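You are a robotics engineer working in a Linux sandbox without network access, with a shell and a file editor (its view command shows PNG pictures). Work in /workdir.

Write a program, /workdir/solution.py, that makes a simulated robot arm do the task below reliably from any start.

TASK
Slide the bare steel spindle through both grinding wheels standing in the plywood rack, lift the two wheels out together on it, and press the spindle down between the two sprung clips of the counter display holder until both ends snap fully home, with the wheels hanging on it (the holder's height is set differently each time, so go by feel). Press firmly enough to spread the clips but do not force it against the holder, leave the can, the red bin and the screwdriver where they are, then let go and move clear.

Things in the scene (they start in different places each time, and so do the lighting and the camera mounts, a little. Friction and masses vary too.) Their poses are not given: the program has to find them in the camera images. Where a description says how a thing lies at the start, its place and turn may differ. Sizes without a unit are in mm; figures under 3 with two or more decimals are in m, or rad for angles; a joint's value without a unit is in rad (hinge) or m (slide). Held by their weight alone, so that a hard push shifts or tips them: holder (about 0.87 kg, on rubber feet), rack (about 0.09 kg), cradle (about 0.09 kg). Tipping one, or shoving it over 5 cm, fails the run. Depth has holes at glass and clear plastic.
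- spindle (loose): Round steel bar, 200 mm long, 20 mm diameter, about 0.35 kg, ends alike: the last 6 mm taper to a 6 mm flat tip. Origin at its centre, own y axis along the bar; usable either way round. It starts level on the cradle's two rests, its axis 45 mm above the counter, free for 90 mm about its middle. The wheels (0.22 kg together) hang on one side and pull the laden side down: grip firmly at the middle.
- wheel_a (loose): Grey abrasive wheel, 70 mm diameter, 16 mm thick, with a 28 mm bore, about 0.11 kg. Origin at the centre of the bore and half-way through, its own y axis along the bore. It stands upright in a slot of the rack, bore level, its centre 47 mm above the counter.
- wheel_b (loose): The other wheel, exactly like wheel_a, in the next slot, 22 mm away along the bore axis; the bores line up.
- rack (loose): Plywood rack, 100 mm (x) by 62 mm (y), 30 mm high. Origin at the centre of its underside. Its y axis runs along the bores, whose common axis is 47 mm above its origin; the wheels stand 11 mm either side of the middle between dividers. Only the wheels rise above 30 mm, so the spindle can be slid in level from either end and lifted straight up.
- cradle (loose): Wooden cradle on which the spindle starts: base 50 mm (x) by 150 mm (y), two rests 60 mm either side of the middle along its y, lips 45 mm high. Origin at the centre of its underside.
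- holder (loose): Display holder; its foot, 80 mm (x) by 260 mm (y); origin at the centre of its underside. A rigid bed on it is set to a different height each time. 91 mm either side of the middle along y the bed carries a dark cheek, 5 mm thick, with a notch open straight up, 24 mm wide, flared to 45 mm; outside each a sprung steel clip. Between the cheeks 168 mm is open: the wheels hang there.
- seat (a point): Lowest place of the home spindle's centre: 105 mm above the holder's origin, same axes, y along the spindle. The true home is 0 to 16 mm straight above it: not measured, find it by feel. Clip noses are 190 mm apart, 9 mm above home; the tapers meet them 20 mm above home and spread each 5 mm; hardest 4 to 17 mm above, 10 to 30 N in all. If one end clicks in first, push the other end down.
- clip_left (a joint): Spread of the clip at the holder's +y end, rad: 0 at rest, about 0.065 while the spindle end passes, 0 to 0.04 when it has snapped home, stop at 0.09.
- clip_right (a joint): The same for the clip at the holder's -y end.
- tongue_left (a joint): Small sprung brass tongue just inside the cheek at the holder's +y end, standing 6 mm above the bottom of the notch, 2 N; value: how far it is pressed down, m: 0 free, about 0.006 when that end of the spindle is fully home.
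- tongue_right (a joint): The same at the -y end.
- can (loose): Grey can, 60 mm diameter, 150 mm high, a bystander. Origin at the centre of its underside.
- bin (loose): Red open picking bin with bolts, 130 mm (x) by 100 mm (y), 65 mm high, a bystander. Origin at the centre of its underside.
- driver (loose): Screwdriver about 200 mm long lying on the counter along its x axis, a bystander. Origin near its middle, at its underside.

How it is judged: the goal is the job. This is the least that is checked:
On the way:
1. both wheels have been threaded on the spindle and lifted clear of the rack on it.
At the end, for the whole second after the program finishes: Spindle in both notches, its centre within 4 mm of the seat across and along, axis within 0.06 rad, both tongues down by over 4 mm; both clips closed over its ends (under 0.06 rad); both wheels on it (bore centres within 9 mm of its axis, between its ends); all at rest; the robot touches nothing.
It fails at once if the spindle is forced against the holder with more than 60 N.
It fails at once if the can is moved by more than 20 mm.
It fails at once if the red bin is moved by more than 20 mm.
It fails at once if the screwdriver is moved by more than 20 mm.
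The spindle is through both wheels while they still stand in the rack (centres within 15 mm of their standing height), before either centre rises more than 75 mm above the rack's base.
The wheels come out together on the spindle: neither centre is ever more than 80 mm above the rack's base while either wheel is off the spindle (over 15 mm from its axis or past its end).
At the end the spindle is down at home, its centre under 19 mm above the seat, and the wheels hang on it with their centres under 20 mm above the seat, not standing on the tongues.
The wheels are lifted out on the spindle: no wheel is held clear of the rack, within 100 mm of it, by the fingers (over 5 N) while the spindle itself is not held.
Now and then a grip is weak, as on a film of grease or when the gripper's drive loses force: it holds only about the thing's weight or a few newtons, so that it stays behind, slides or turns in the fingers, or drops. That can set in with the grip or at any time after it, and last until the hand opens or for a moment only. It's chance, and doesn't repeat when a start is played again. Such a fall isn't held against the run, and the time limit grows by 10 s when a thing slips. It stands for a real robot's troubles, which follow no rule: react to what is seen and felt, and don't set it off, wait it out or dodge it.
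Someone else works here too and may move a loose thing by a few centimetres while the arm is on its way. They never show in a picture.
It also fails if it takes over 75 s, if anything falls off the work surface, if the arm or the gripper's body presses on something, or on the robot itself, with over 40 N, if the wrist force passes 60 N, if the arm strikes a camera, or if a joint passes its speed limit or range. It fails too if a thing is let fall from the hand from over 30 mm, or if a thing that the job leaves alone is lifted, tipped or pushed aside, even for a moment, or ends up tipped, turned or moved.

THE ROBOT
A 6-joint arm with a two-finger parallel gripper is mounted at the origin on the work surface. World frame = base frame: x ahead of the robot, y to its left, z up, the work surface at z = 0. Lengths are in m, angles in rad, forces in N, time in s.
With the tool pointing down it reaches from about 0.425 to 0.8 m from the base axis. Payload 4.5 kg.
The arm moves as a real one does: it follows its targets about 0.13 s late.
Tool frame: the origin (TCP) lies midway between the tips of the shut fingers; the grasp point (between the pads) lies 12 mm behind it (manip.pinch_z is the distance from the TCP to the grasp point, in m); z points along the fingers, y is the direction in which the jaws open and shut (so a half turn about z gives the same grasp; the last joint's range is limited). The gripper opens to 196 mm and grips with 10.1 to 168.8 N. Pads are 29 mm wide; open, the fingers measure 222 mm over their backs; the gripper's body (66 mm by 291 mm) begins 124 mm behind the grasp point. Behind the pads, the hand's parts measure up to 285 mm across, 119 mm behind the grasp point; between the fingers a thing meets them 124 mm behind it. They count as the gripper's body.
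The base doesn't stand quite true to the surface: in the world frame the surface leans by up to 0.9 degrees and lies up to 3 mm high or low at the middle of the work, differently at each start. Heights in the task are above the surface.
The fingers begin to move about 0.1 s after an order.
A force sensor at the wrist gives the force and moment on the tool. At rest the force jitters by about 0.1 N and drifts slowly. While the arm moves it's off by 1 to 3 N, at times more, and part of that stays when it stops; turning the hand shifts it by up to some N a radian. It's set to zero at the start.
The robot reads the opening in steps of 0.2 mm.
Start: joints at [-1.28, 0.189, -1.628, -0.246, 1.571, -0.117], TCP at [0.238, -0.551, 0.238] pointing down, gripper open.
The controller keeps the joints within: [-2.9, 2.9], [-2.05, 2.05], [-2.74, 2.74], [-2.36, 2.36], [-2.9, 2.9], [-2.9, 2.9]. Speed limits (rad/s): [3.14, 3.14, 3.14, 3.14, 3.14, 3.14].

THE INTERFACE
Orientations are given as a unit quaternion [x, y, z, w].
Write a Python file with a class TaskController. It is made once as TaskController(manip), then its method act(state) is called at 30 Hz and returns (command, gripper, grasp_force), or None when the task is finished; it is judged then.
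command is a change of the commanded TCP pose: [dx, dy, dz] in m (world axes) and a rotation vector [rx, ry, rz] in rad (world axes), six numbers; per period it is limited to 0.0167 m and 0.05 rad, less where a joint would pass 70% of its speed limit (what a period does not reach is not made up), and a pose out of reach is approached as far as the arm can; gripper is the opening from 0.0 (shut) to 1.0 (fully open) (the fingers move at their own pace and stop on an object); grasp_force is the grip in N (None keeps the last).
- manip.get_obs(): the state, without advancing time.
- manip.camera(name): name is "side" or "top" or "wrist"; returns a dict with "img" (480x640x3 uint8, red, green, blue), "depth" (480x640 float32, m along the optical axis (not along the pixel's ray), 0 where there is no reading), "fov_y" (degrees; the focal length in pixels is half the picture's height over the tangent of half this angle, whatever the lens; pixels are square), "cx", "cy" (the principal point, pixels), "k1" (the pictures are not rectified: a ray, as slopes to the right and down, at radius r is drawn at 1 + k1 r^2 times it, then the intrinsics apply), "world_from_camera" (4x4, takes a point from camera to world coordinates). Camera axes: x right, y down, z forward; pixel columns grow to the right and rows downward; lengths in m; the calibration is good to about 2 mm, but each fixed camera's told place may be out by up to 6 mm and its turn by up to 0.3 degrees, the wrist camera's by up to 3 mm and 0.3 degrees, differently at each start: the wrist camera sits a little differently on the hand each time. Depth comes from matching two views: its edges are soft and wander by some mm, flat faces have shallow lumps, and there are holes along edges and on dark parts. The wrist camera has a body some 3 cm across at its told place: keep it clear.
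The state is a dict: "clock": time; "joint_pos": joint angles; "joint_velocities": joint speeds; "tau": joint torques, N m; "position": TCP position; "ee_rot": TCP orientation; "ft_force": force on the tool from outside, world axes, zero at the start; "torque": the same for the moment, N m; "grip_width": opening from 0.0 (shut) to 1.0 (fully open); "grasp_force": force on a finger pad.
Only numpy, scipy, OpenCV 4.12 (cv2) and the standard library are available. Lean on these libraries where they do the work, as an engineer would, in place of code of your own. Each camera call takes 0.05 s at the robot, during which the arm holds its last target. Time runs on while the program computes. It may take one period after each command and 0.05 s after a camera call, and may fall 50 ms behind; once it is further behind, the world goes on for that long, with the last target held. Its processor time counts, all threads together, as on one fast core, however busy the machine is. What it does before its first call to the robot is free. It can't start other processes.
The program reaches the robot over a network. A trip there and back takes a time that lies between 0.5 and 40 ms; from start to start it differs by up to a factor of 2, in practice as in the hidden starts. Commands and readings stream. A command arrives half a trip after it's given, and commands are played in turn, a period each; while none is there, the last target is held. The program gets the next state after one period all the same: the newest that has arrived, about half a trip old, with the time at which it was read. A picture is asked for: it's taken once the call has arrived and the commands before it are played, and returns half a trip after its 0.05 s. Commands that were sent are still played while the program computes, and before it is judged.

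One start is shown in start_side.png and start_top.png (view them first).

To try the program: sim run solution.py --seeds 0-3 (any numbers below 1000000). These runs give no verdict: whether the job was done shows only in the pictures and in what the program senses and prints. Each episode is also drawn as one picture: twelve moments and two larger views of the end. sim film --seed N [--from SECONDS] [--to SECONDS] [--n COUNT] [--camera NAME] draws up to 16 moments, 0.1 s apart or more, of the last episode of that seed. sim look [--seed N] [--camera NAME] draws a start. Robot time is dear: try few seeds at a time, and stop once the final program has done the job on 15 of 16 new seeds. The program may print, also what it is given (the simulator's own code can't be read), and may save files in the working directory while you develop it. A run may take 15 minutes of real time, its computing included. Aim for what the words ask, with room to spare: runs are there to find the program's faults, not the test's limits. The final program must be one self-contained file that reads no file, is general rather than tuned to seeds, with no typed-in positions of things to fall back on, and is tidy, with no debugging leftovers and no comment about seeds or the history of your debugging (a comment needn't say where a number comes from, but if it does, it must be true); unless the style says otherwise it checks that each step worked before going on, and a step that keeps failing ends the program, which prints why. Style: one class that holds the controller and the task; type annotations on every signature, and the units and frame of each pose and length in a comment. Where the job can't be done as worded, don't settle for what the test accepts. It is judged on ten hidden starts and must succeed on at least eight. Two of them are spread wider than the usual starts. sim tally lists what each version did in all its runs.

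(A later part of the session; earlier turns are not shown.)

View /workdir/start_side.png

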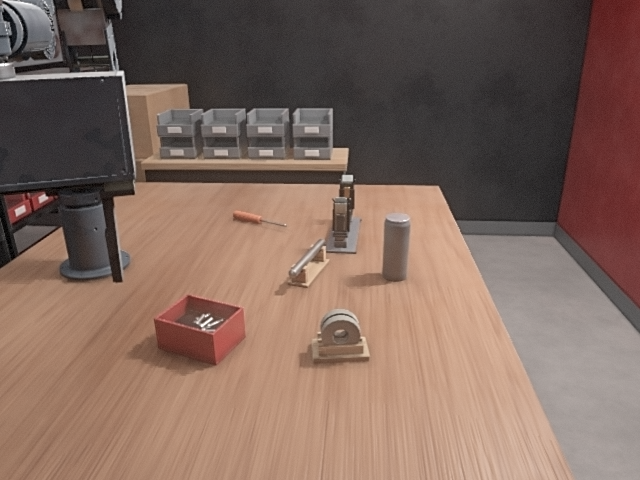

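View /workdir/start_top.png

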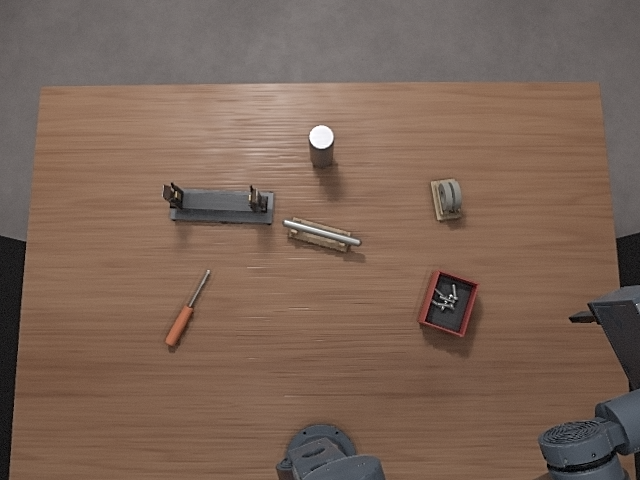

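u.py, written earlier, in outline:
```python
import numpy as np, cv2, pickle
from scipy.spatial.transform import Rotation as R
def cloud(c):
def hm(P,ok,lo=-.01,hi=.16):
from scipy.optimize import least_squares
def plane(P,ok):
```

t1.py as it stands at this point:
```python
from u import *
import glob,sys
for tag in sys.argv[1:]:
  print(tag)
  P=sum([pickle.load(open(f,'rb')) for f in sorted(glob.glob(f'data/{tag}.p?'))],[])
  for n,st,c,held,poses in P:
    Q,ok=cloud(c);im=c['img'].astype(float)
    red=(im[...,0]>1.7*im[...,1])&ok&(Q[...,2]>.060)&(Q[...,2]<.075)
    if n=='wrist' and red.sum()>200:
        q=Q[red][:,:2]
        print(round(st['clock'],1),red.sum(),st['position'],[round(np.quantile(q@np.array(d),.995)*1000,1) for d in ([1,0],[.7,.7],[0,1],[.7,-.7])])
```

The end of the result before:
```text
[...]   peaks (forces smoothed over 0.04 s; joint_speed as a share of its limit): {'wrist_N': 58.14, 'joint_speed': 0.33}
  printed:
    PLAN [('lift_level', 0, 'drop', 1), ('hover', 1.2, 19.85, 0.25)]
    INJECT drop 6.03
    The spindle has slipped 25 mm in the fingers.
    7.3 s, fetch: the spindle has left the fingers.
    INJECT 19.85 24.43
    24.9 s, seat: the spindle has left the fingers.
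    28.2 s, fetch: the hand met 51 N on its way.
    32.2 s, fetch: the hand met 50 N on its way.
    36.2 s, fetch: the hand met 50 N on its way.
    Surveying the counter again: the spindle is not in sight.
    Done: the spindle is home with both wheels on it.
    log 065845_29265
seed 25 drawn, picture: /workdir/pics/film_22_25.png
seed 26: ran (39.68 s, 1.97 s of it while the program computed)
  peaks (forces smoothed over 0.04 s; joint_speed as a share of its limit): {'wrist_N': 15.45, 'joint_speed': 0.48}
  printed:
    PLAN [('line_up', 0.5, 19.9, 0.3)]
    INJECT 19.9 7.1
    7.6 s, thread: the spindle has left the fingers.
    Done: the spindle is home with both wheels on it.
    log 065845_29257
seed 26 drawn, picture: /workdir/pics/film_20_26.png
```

```bash
cd /workdir; cat > g.py <<'E'
from u import *
import sys
log,_,sh=pickle.load(open(f'data/{sys.argv[1]}.pkl','rb'))
if len(sys.argv)>2:
  for s,t,h in log[::int(sys.argv[4])]:
    if float(sys.argv[2])<s['clock']<float(sys.argv[3]): print(round(s['clock'],2),s['position'],s['ft_force'].round(1),s['torque'].round(2),round(s['grip_width']*196,1),round(s['grasp_force'],1))
else:
  o=[];p=-9
  for s,t,h in log:
    if abs(s['grasp_force']-p)>5: p=s['grasp_force'];o.append((round(s['clock'],1),round(p),round(s['grip_width']*196,1)))
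  print(o)
E
for t in 065845_29260 065845_29267 065845_29265 065845_29257; do python3 g.py $t; done; n(){ grep -v -e plate -e press -e side data/$1.txt | cut -c1-150; }; n 065845_29260 | head -50; echo; n 065845_29267 | grep -v locate; echo; n 065845_29265 | awk '$1>24 && $1<48'; python3 g.py 065845_29265 27.5 28.6 2
```

View /workdir/pics/film_21_20.png

View /workdir/pics/film_23_24.png

View /workdir/pics/film_22_25.png

```text
[(0.0, 0, 196.0), (5.5, 94, 18.9), (5.5, 130, 18.6), (6.0, 97, 18.7), (6.0, 36, 19.3), (6.0, 27, 19.5), (6.2, 130, 18.6), (7.5, 9, 19.5), (7.5, 0, 23.4), (12.1, 90, 18.9), (12.1, 130, 18.6), (14.3, 9, 19.5), (14.4, 0, 21.8), (19.2, 87, 18.9), (19.2, 130, 18.6)]
[(0.0, 0, 196.0), (6.3, 87, 18.9), (6.4, 130, 18.6), (9.4, 8, 19.6), (9.4, 0, 21.8), (14.6, 93, 18.9), (14.6, 130, 18.6), (16.8, 8, 19.6), (16.8, 0, 23.4), (21.8, 94, 18.9), (21.8, 130, 18.6), (34.8, 8, 19.6), (34.8, 0, 23.4), (40.2, 94, 18.9), (40.2, 130, 18.6), (51.3, 35, 19.3), (51.3, 8, 19.8), (51.3, 2, 19.8), (60.4, 87, 18.9), (60.5, 130, 18.6)]
[(0.0, 0, 196.0), (5.8, 89, 18.9), (5.8, 130, 18.6), (6.2, 8, 19.6), (6.2, 0, 21.8), (11.8, 89, 18.9), (11.8, 130, 18.6), (24.6, 36, 19.3), (24.6, 9, 19.6), (24.6, 3, 19.8), (28.0, 25, 35.0), (28.1, 31, 35.2), (28.1, 15, 35.2), (28.2, 8, 35.0), (28.5, 3, 35.0), (32.0, 25, 35.0), (32.0, 31, 35.2), (32.1, 15, 35.2), (32.1, 8, 35.0), (32.5, 0, 35.0), (36.0, 25, 35.0), (36.0, 31, 35.2), (36.1, 15, 35.2), (36.1, 8, 35.0), (36.5, 0, 35.0), (47.5, 87, 18.9), (47.5, 130, 18.6), (58.9, 8, 19.6), (59.0, 0, 23.4)]
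[(0.0, 0, 196.0), (5.7, 87, 18.9), (5.7, 130, 18.6), (7.2, 35, 19.3), (7.3, 8, 19.8), (7.3, 3, 19.8), (11.3, 87, 18.9), (11.4, 130, 18.6), (36.3, 9, 19.5), (36.3, 0, 23.4)]
0.00 STEP explore
0.00 search rack 0.0293
0.00 search holder 0.0757
0.00 search spindle 0.002 1217. [ 0.56   -0.076   0.0416  1.2566  0.      0.    ]
0.42 STEP fetch
3.02 spindle [ 0.5563 -0.0742  0.045  -1.9068 -0.0002  0.0003] 0.2 [-0.0035 -0.0005]
3.02 grasp [0. 0. 0.] False
4.15 spindle [ 0.5574 -0.0725  0.0452 -1.9064  0.0021 -0.0006] 0.14 [0.0018]
5.15 spindle [ 0.5569 -0.0742  0.0452 -1.9034  0.0004 -0.0006] 0.12 [0.0001]
6.40 grip [ 0.0002 -0.     -0.006   0.      0.0167  0.    ] 0.0075 5920. 0.10018543236718214
8.03 STEP fetch
9.56 spindle [ 0.5565 -0.0741  0.0452 -1.9094 -0.0019  0.0001] 0.2 [-0.0018 -0.0005]
9.56 grasp [0. 0. 0.] False
10.79 spindle [ 0.5571 -0.0731  0.0452 -1.908   0.0018 -0.0005] 0.14 [0.001]
11.79 spindle [ 0.5569 -0.0741  0.0451 -1.907  -0.0012 -0.0005] 0.12 [0.0003]
12.99 grip [ 0.0002 -0.     -0.0003  0.      0.0007  0.    ] 0.0004 6207. 0.10021247469834142
12.99 STEP thread
14.93 STEP fetch
15.70 search spindle 0. 518. [ 0.588  -0.124   0.0115  0.9774  0.      0.    ]
15.70 spindle [ 0.5862 -0.1228  0.01   -2.177  -0.0016  0.    ] 0.2 [-0.0052 -0.0023]
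16.67 spindle [ 0.5889 -0.12    0.0101 -2.1784 -0.0002 -0.0007] 0.2 [-0.0031  0.0002]
16.67 grasp [-0.05   0.     0.004] False
20.45 STEP thread
22.11 grip [ 0.05    0.0001 -0.0046  0.      0.0041  0.    ] 0.0009 9109. None
22.11 search rack 0.1474
22.11 locate rack [ 0.6111 -0.2391  0.0034  1.3091 -0.0019 -0.0116] 0.121
23.43 grip [ 0.05    0.0002 -0.0046  0.      0.0045  0.    ] 0.001 9054. None
23.43 search rack 0.3
23.77 STEP thread
28.27 grip [ 0.05    0.0002 -0.0046  0.      0.0041  0.    ] 0.001 9053. None
28.27 locate rack [ 0.6097 -0.2426  0.0051  1.3095  0.0042 -0.0103] 0.121
29.30 grip [ 0.05    0.0002 -0.0047  0.      0.0042  0.    ] 0.001 9076. None
29.30 search rack 0.3
29.70 STEP thread
34.23 grip [ 0.05    0.0002 -0.0046  0.      0.005   0.    ] 0.001 9018. None
34.23 search rack 0.1357
34.23 locate rack [ 0.611  -0.2388  0.0033  1.3109 -0.0025 -0.0114] 0.121
35.42 grip [ 0.05    0.0002 -0.0046  0.      0.0042  0.    ] 0.001 9077. None
35.42 search rack 0.3
35.77 STEP thread
40.27 grip [ 0.05    0.0001 -0.0046  0.      0.0037  0.    ] 0.0009 9127. None
40.27 search rack 0.1357
40.27 locate rack [ 0.6096 -0.2427  0.0051  1.3089  0.0041 -0.0104] 0.121
41.28 grip [ 0.05    0.0003 -0.0046  0.      0.0047  0.    ] 0.001 9114. None
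41.28 search rack 0.3235

0.00 STEP explore
0.00 search rack 0.0287
0.00 search holder 0.0744
0.00 search spindle 0.0406 1188. [0.52   0.08   0.0471 1.5359 0.     0.    ]
0.48 STEP fetch
3.52 spindle [ 0.5261  0.08    0.0453 -1.5656 -0.0007 -0.0025] 0.2 [0.0072 0.0096]
3.52 search spindle 0. 471. [0.524  0.068  0.0473 1.5359 0.     0.    ]
3.52 spindle [ 0.5261  0.0679  0.0453 -1.5666 -0.0008 -0.    ] 0.2 [-0.0049 -0.0024]
3.52 grasp [0. 0. 0.] False
5.06 spindle [ 0.5265  0.0716  0.0453 -1.5644 -0.0005 -0.0007] 0.13 [0.0004]
6.03 spindle [ 0.5269  0.0712  0.0453 -1.5733 -0.0018 -0.0004] 0.11 [-0.0003]
7.23 grip [-0.0002  0.0008 -0.0003  0.     -0.0002  0.    ] 0.0009 6350. 0.09975172144456795
7.23 STEP thread
9.97 STEP fetch
10.88 search spindle 0.1118 613. [ 0.496  -0.084   0.012   2.8623  0.      0.    ]
10.88 spindle [ 0.4962 -0.0834  0.0102 -0.3815 -0.0005  0.    ] 0.17 [0.0064]
11.86 spindle [ 0.5022 -0.0855  0.01   -0.3777  0.0011 -0.0003] 0.2 [-0.0109  0.0023]
11.86 grasp [0.    0.    0.004] False
13.26 spindle [ 0.4978 -0.0849  0.0101 -0.3843  0.     -0.0002] 0.13 [0.0045]
14.27 spindle [ 0.5018 -0.0869  0.0102 -0.3839 -0.0005 -0.0003] 0.1 [0.0005]
15.47 grip [-0.0091  0.001  -0.0041  0.      0.0038  0.    ] 0.0092 5356. 0.09089421958351301
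17.29 STEP fetch
18.99 spindle [ 0.5027 -0.085   0.0101 -0.3799 -0.0001  0.0001] 0.2 [-0.0019  0.0001]
18.99 grasp [0.    0.    0.004] False
20.50 spindle [ 0.5013 -0.0861  0.0101 -0.3809 -0.0005  0.0001] 0.13 [0.0013]
21.50 spindle [ 0.5024 -0.0868  0.01   -0.3811 -0.0036 -0.0001] 0.11 [-0.0008]
22.70 grip [-0.001   0.0008 -0.0043  0.      0.      0.    ] 0.0013 6080. 0.09896656836110576
22.70 STEP thread
25.24 grip [-0.001   0.0009 -0.0044  0.     -0.0015  0.    ] 0.0001 5754. 0.10001657043310465
25.24 search rack 0.0571
25.64 STEP thread
29.58 grip [-0.0006  0.0009 -0.0043  0.     -0.0008  0.    ] 0.0004 5855. 0.10039621713558827
29.58 search rack 0.0929
30.93 grip [-0.0007  0.0009 -0.0043  0.     -0.0003  0.    ] 0.0004 5874. 0.10037119408770362
32.29 grip [-0.0006  0.0008 -0.0043  0.      0.0014  0.    ] 0.0004 5908. 0.1004226690782616
33.27 grip [-0.001   0.0009 -0.0043  0.     -0.0004  0.    ] 0.0001 5028. None
34.56 grip [-0.0013  0.0004  0.0203  0.     -0.002   0.    ] 0.0248 2731. 0.09975191497172438
35.30 STEP fetch
36.87 spindle [ 0.5427 -0.2375  0.0708  1.6269 -0.021  -0.0003] 0.04 [0.0022]
36.87 search spindle 0.0782 536. [ 0.536  -0.232   0.032   1.6057 -0.1781  0.    ]
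36.87 spindle [ 0.5405 -0.2317  0.0311  1.6007 -0.2142  0.0009] 0.16 [-0.0069]
37.50 spindle [ 0.5408 -0.2384  0.0295  1.6013 -0.2123  0.0007] 0.17 [-0.0003]
37.50 grasp [0. 0. 0.] False
40.44 grip [-0.      0.0008  0.0009  0.     -0.0005  0.    ] 0.0012 3321. None
40.44 STEP thread
42.90 grip [-0.0003  0.0007  0.0003  0.     -0.0082  0.    ] 0.0003 2384. 0.09974499082652603
43.66 grip [ 0.      0.0007  0.0002  0.     -0.0059  0.    ] 0.0003 2566. 0.10006262264107005
44.52 grip [-0.0003  0.0008  0.0006  0.     -0.0021  0.    ] 0.0003 2524. 0.0997437519440908
44.52 wheels [0.022 0.024 0.026 0.028 0.03  0.032 0.034 0.036 0.044 0.046 0.048 0.05  0.052 0.054 0.056 0.058]
44.52 STEP seat
47.39 grip [-0.0002  0.0008 -0.0004  0.     -0.0143  0.    ] 0.0004 2448. 0.0998659544372477
47.39 wheels [0.022 0.024 0.026 0.028 0.03  0.032 0.034 0.036 0.042 0.044 0.046 0.048 0.05  0.052 0.054 0.056 0.058]
47.39 search holder 0.127
49.18 grip [-0.0003  0.0008  0.0009  0.      0.0027  0.    ] 0.0004 2483. 0.09971112796148875
49.18 wheels [0.022 0.024 0.026 0.028 0.03  0.032 0.034 0.036 0.042 0.044 0.046 0.048 0.05  0.052 0.054 0.056 0.058]
49.18 shift [-0.0004 -0.0005  0.0004]
50.02 grip [-0.0003  0.0005  0.0009  0.      0.0033  0.    ] 0.0005 2517. 0.09969890139031584
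50.02 wheels [0.022 0.024 0.026 0.028 0.03  0.032 0.034 0.036 0.044 0.046 0.048 0.05  0.052 0.054 0.056 0.058]
50.02 shift [ 0.0002 -0.0001  0.0001]
56.27 STEP fetch
57.77 spindle [ 0.5063  0.3092  0.125   1.6945  0.1174 -0.0027] 0.17 []
57.77 search spindle 0.1585 742. [0.512  0.28   0.13   1.6057 0.0898 0.    ]
57.77 spindle [0.51   0.2798 0.1285 1.693  0.1143 0.0078] 0.17 []
57.77 grasp [0. 0. 0.] False
61.49 grip [-0.      0.0011 -0.0001  0.      0.0215  0.    ] 0.0029 4091. None
61.49 STEP seat
63.30 grip [-0.      0.0012 -0.0004  0.      0.0196  0.    ] 0.0002 3957. None
63.30 wheels [0.05  0.052 0.054 0.056 0.058 0.06  0.062 0.064 0.072 0.074 0.076 0.078 0.08  0.082 0.084 0.086]
63.96 STEP seat
64.33 grip [-0.      0.0003 -0.0001  0.      0.0246  0.    ] 0.0009 3982. None
64.33 wheels [0.05  0.052 0.054 0.056 0.058 0.06  0.062 0.064 0.072 0.074 0.076 0.078 0.08  0.082 0.084 0.086]
64.81 STEP seat
65.17 grip [-0.      0.0009 -0.      0.      0.0264  0.    ] 0.0005 3879. None
65.17 wheels [0.05  0.052 0.054 0.056 0.058 0.06  0.062 0.064 0.072 0.074 0.076 0.078 0.08  0.082 0.084 0.086]
65.63 STEP seat
66.00 grip [-0.      0.0013 -0.0001  0.      0.0277  0.    ] 0.0007 3380. None
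66.00 wheels [0.05  0.052 0.054 0.056 0.058 0.06  0.062 0.064 0.072 0.074 0.076 0.078 0.08  0.082 0.084 0.086]

25.06 STEP fetch
25.99 locate rack [ 0.6025  0.1977 -0.0001  1.7228 -0.001   0.0105] 0.121
25.99 grasp [-0.1065  0.      0.0046] True
28.43 STEP fetch
30.03 locate rack [ 0.6045  0.1981 -0.0001  1.7298 -0.0014  0.0104] 0.121
30.03 grasp [-0.1065  0.      0.0046] True
32.40 STEP fetch
34.00 locate rack [ 0.6064  0.1988 -0.0002  1.7424 -0.0012  0.0106] 0.121
34.00 grasp [-0.1045  0.      0.0046] True
36.42 STEP fetch
37.98 locate rack [ 0.6083  0.1994 -0.0002  1.7469 -0.0014  0.0104] 0.121
41.33 search spindle 0.1811 1325. [0.632  0.1    0.0346 1.5359 0.     0.    ]
44.77 spindle [ 0.6336  0.1001  0.0348 -1.6264  0.0574 -0.0041] 0.15 [0.0105 0.0115]
44.77 search spindle 0.0737 685. [ 0.628   0.084   0.0354  1.4661 -0.0898 -0.    ]
44.77 spindle [ 0.6325  0.0837  0.0338 -1.6301  0.0587  0.0041] 0.15 [-0.006  -0.0051]
44.77 locate rack [ 0.6084  0.1995 -0.0002  1.7506 -0.0012  0.0104] 0.121
44.77 grasp [0. 0. 0.] False
27.57 [0.6291 0.2026 0.0477] [-0.1 -0.2  0.1] [-0.   -0.02 -0.  ] 35.0 0.0
27.63 [0.629  0.2026 0.0477] [-0.1 -0.1  0.2] [ 0.   -0.01 -0.01] 35.0 0.0
27.7 [0.6291 0.2026 0.0473] [-0.1  0.1  0.8] [ 0.01 -0.01 -0.01] 35.0 0.0
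27.77 [0.6292 0.2027 0.0458] [-0.  -0.2  1.1] [ 0.01 -0.01  0.01] 35.0 0.0
27.83 [0.6292 0.2027 0.0428] [-0.1 -0.   1.2] [ 0.02 -0.02  0.  ] 35.0 0.0
27.9 [0.629  0.2027 0.0381] [0.3 0.1 1. ] [ 0.01 -0.02 -0.  ] 35.0 0.0
27.97 [0.6289 0.2026 0.0325] [ 0.1 -0.4  0.7] [ 0.01 -0.    0.  ] 35.0 0.0
28.03 [0.6302 0.203  0.0281] [-11.4  -2.4  49.6] [-1.08  4.78 -0.01] 35.0 24.9
28.1 [0.6348 0.204  0.0282] [-12.6  -2.5  60.7] [-1.25  5.37 -0.02] 35.2 30.5
28.17 [0.6343 0.2039 0.0287] [ 5.1  1.7 16.2] [ 0.3  -1.08 -0.01] 35.0 8.2
28.23 [0.6326 0.2036 0.0288] [ 2.9  1.1 10.4] [ 0.22 -0.67 -0.  ] 35.0 5.3
28.3 [0.6319 0.2035 0.0288] [2.6 1.  9.4] [ 0.22 -0.6  -0.01] 35.0 4.6
28.37 [0.6316 0.2034 0.0288] [2.7 1.1 9.2] [ 0.24 -0.63 -0.  ] 35.0 4.6
28.43 [0.6316 0.2034 0.0288] [2.9 1.1 9.3] [ 0.24 -0.61 -0.01] 35.0 4.6
28.5 [0.6315 0.2034 0.0288] [2.9 1.  8.9] [ 0.24 -0.64 -0.01] 35.0 4.4
28.57 [0.6307 0.2032 0.0289] [1.2 0.3 0.7] [ 0.11 -0.26 -0.01] 35.0 0.5
```

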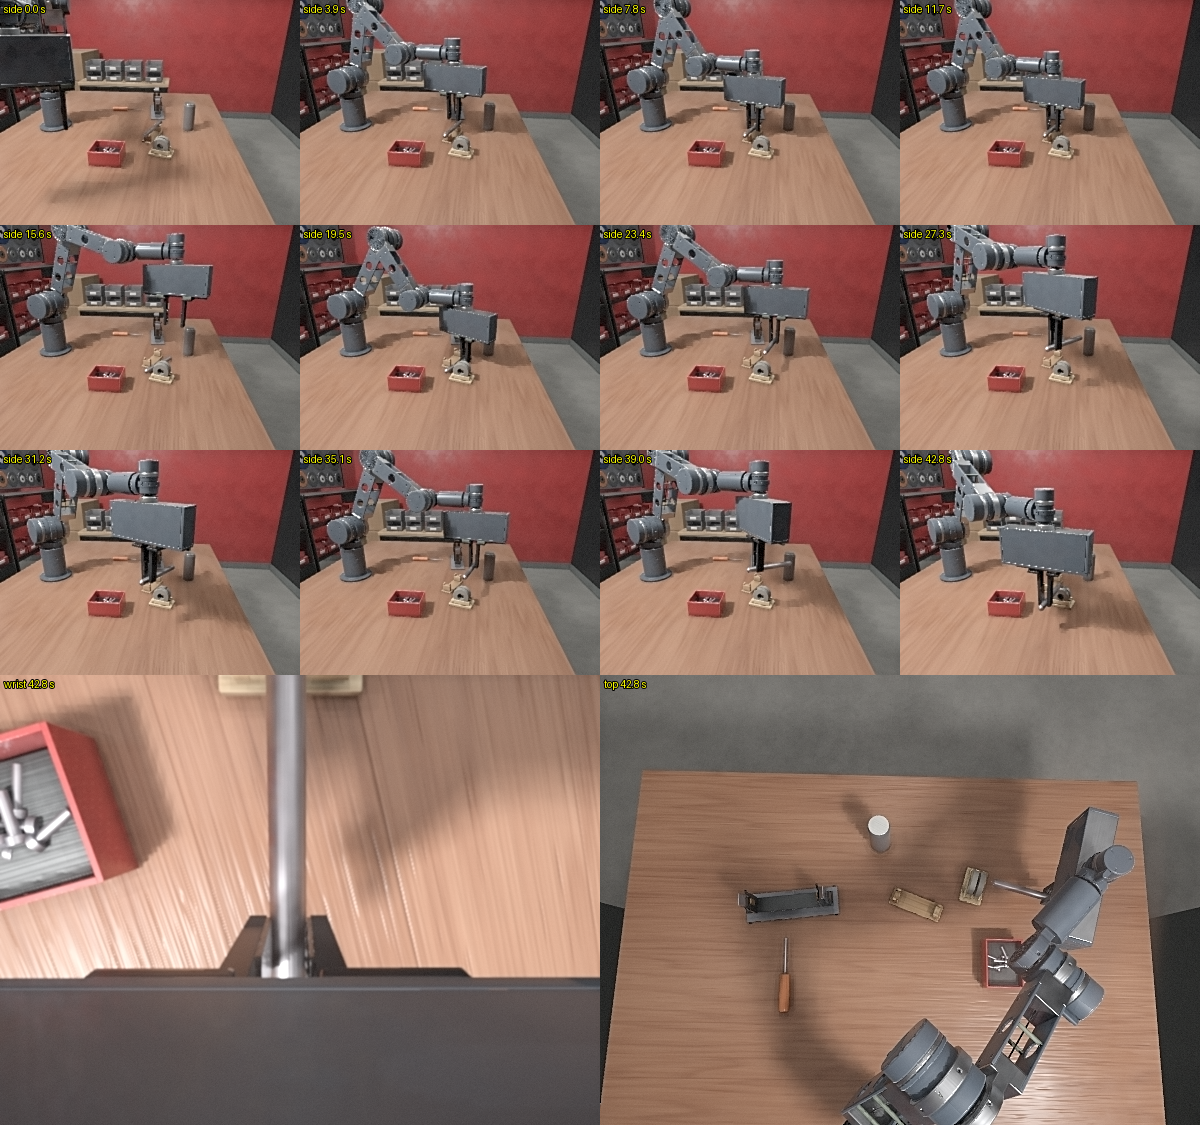

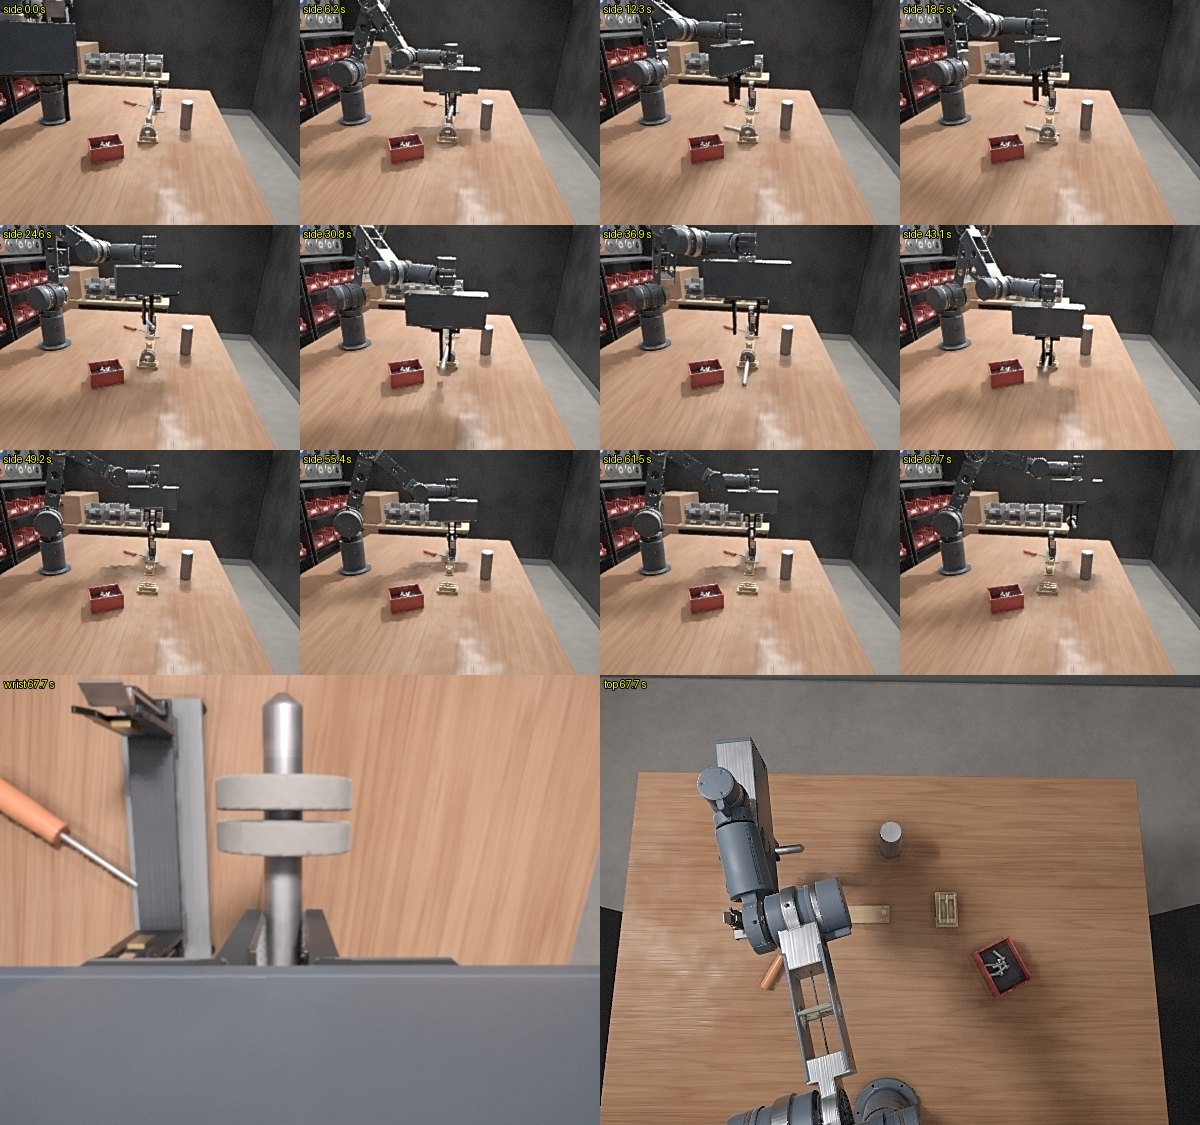

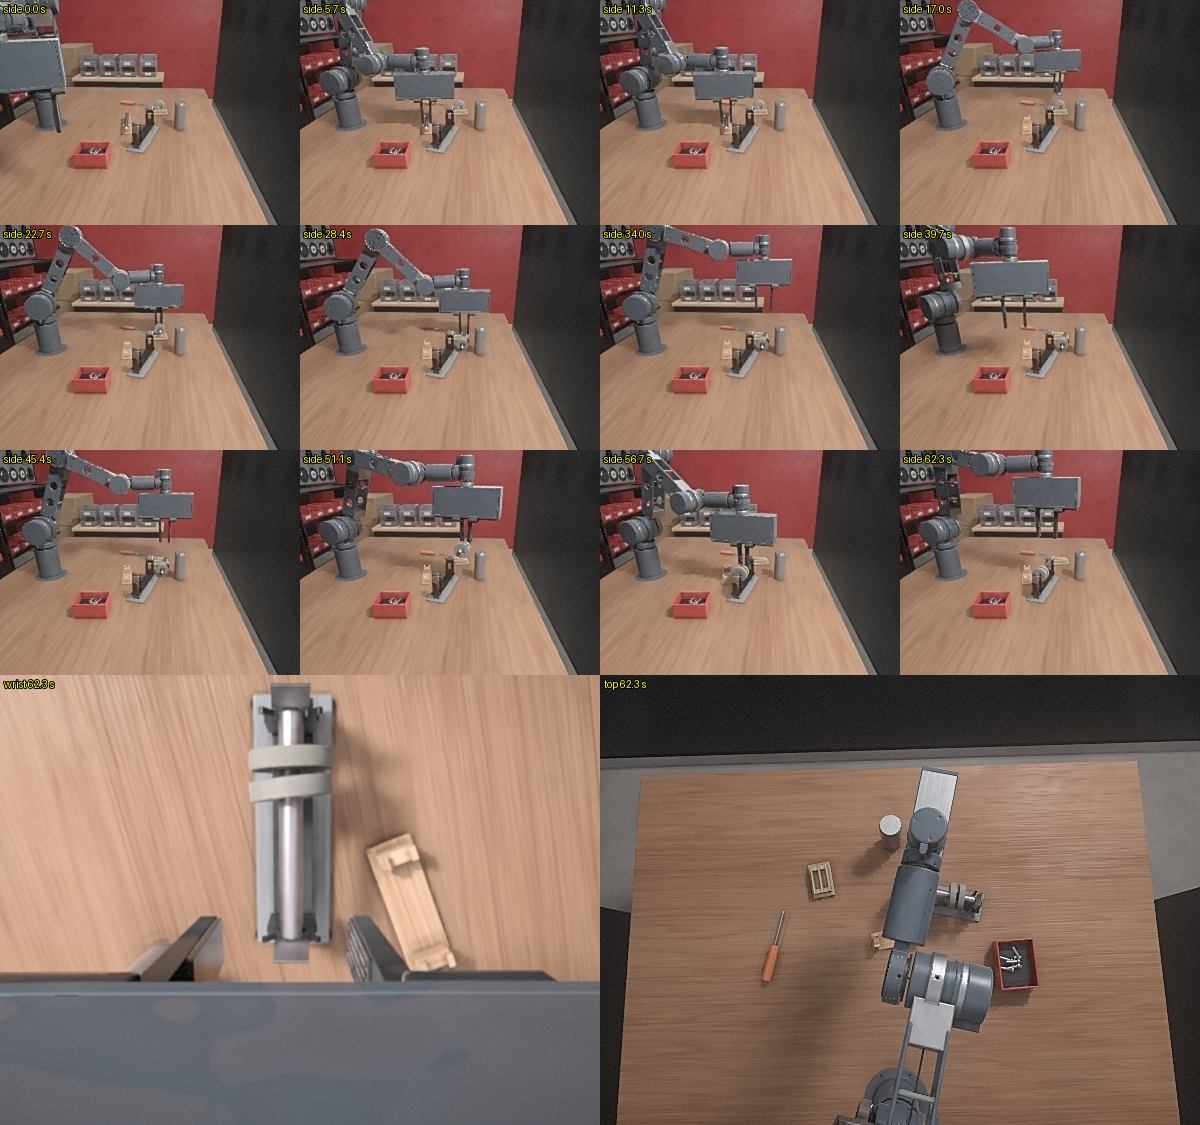

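```bash
cd /workdir; cat > rp.py <<'E'
from u import *
import glob,sys,solution as S
from types import SimpleNamespace as NS
class C(S.TaskController):
    quiet=False
    def note(s,*a):
        if not s.quiet and a[0]!='plate': print('   ',*[np.round(x,4) if not isinstance(x,(str,bool)) else x for x in a])
def replay(tag):
  log,tm,sh=pickle.load(open(f'data/{tag}.pkl','rb'));P=sum([pickle.load(open(g,'rb')) for g in sorted(glob.glob(f'data/{tag}.p?'))],[])
  cur={}
  c=C(NS(pinch_z=.0115,camera=lambda n:cur['s']));c.told_mount=tm;c.mount_shift=sh
  for n,st,shot,held,poses in P:
    cur['s']=shot;c.state=st;c.held=held;c.poses=dict(poses);c.target=c.hand_pose();c.slipped=False
    yield c,n,st['clock'],c.look(n)
def mp(c): return cv2.resize(cv2.applyColorMap((np.clip(c.obstacles/.06,0,1)*255).astype(np.uint8),cv2.COLORMAP_TURBO)[60:230,80:320][::-1,::-1],None,fx=4,fy=4,interpolation=0)
E
python3 -c "
from rp import *
ims=[];ph=[]
for c,n,t,v in replay('065845_29267'):
    if t<.1 or abs(t-25.24)<.05 or (n=='top' and 20<t<24) or abs(t-63.3)<.05: ims.append(mp(c))
    if abs(t-15.47)<.05 or abs(t-11.86)<.05: ph.append(np.hstack([v.shot['img'][:,:,::-1],hm(v.points,v.shot['depth']>0,0,.08)]))
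cv2.imwrite('m.png',np.vstack([np.hstack(ims[:2]),np.hstack(ims[2:4])]));cv2.imwrite('m2.png',np.vstack(ph))
"; grep side data/065845_29267.txt
```

View /workdir/m.png

View /workdir/m2.png

```text
7.23 side 0.0637 0.6106 0.
7.23 side 0.0661 0.6103 0.
7.23 side 0. 0.5315 0.
7.23 side 0. 0.5314 0.
22.70 side 0. 0.6106 0.
22.70 side 0. 0.6103 0.
22.70 side 0. 0.5315 0.
22.70 side 0. 0.5314 0.
25.24 side 0. 0.538 0.
25.24 side 0.0653 0.6185 0.
25.24 side 0.0697 0.6181 0.
25.24 side 0. 0.538 0.
25.24 side 0. 0.5379 0.
25.24 side 0.0653 0.6185 0.
25.64 side 0.063 0.6185 0.
25.64 side 0.0658 0.6181 0.
25.64 side 0. 0.538 0.
25.64 side 0. 0.5379 0.
29.58 side 0.0637 0.6148 0.
/workdir/u.py:14: RuntimeWarning: invalid value encountered in cast
  im=cv2.applyColorMap(np.clip((P[...,2]-lo)/(hi-lo)*255,0,255).astype(np.uint8),cv2.COLORMAP_TURBO);im[~ok]=0;return im
```

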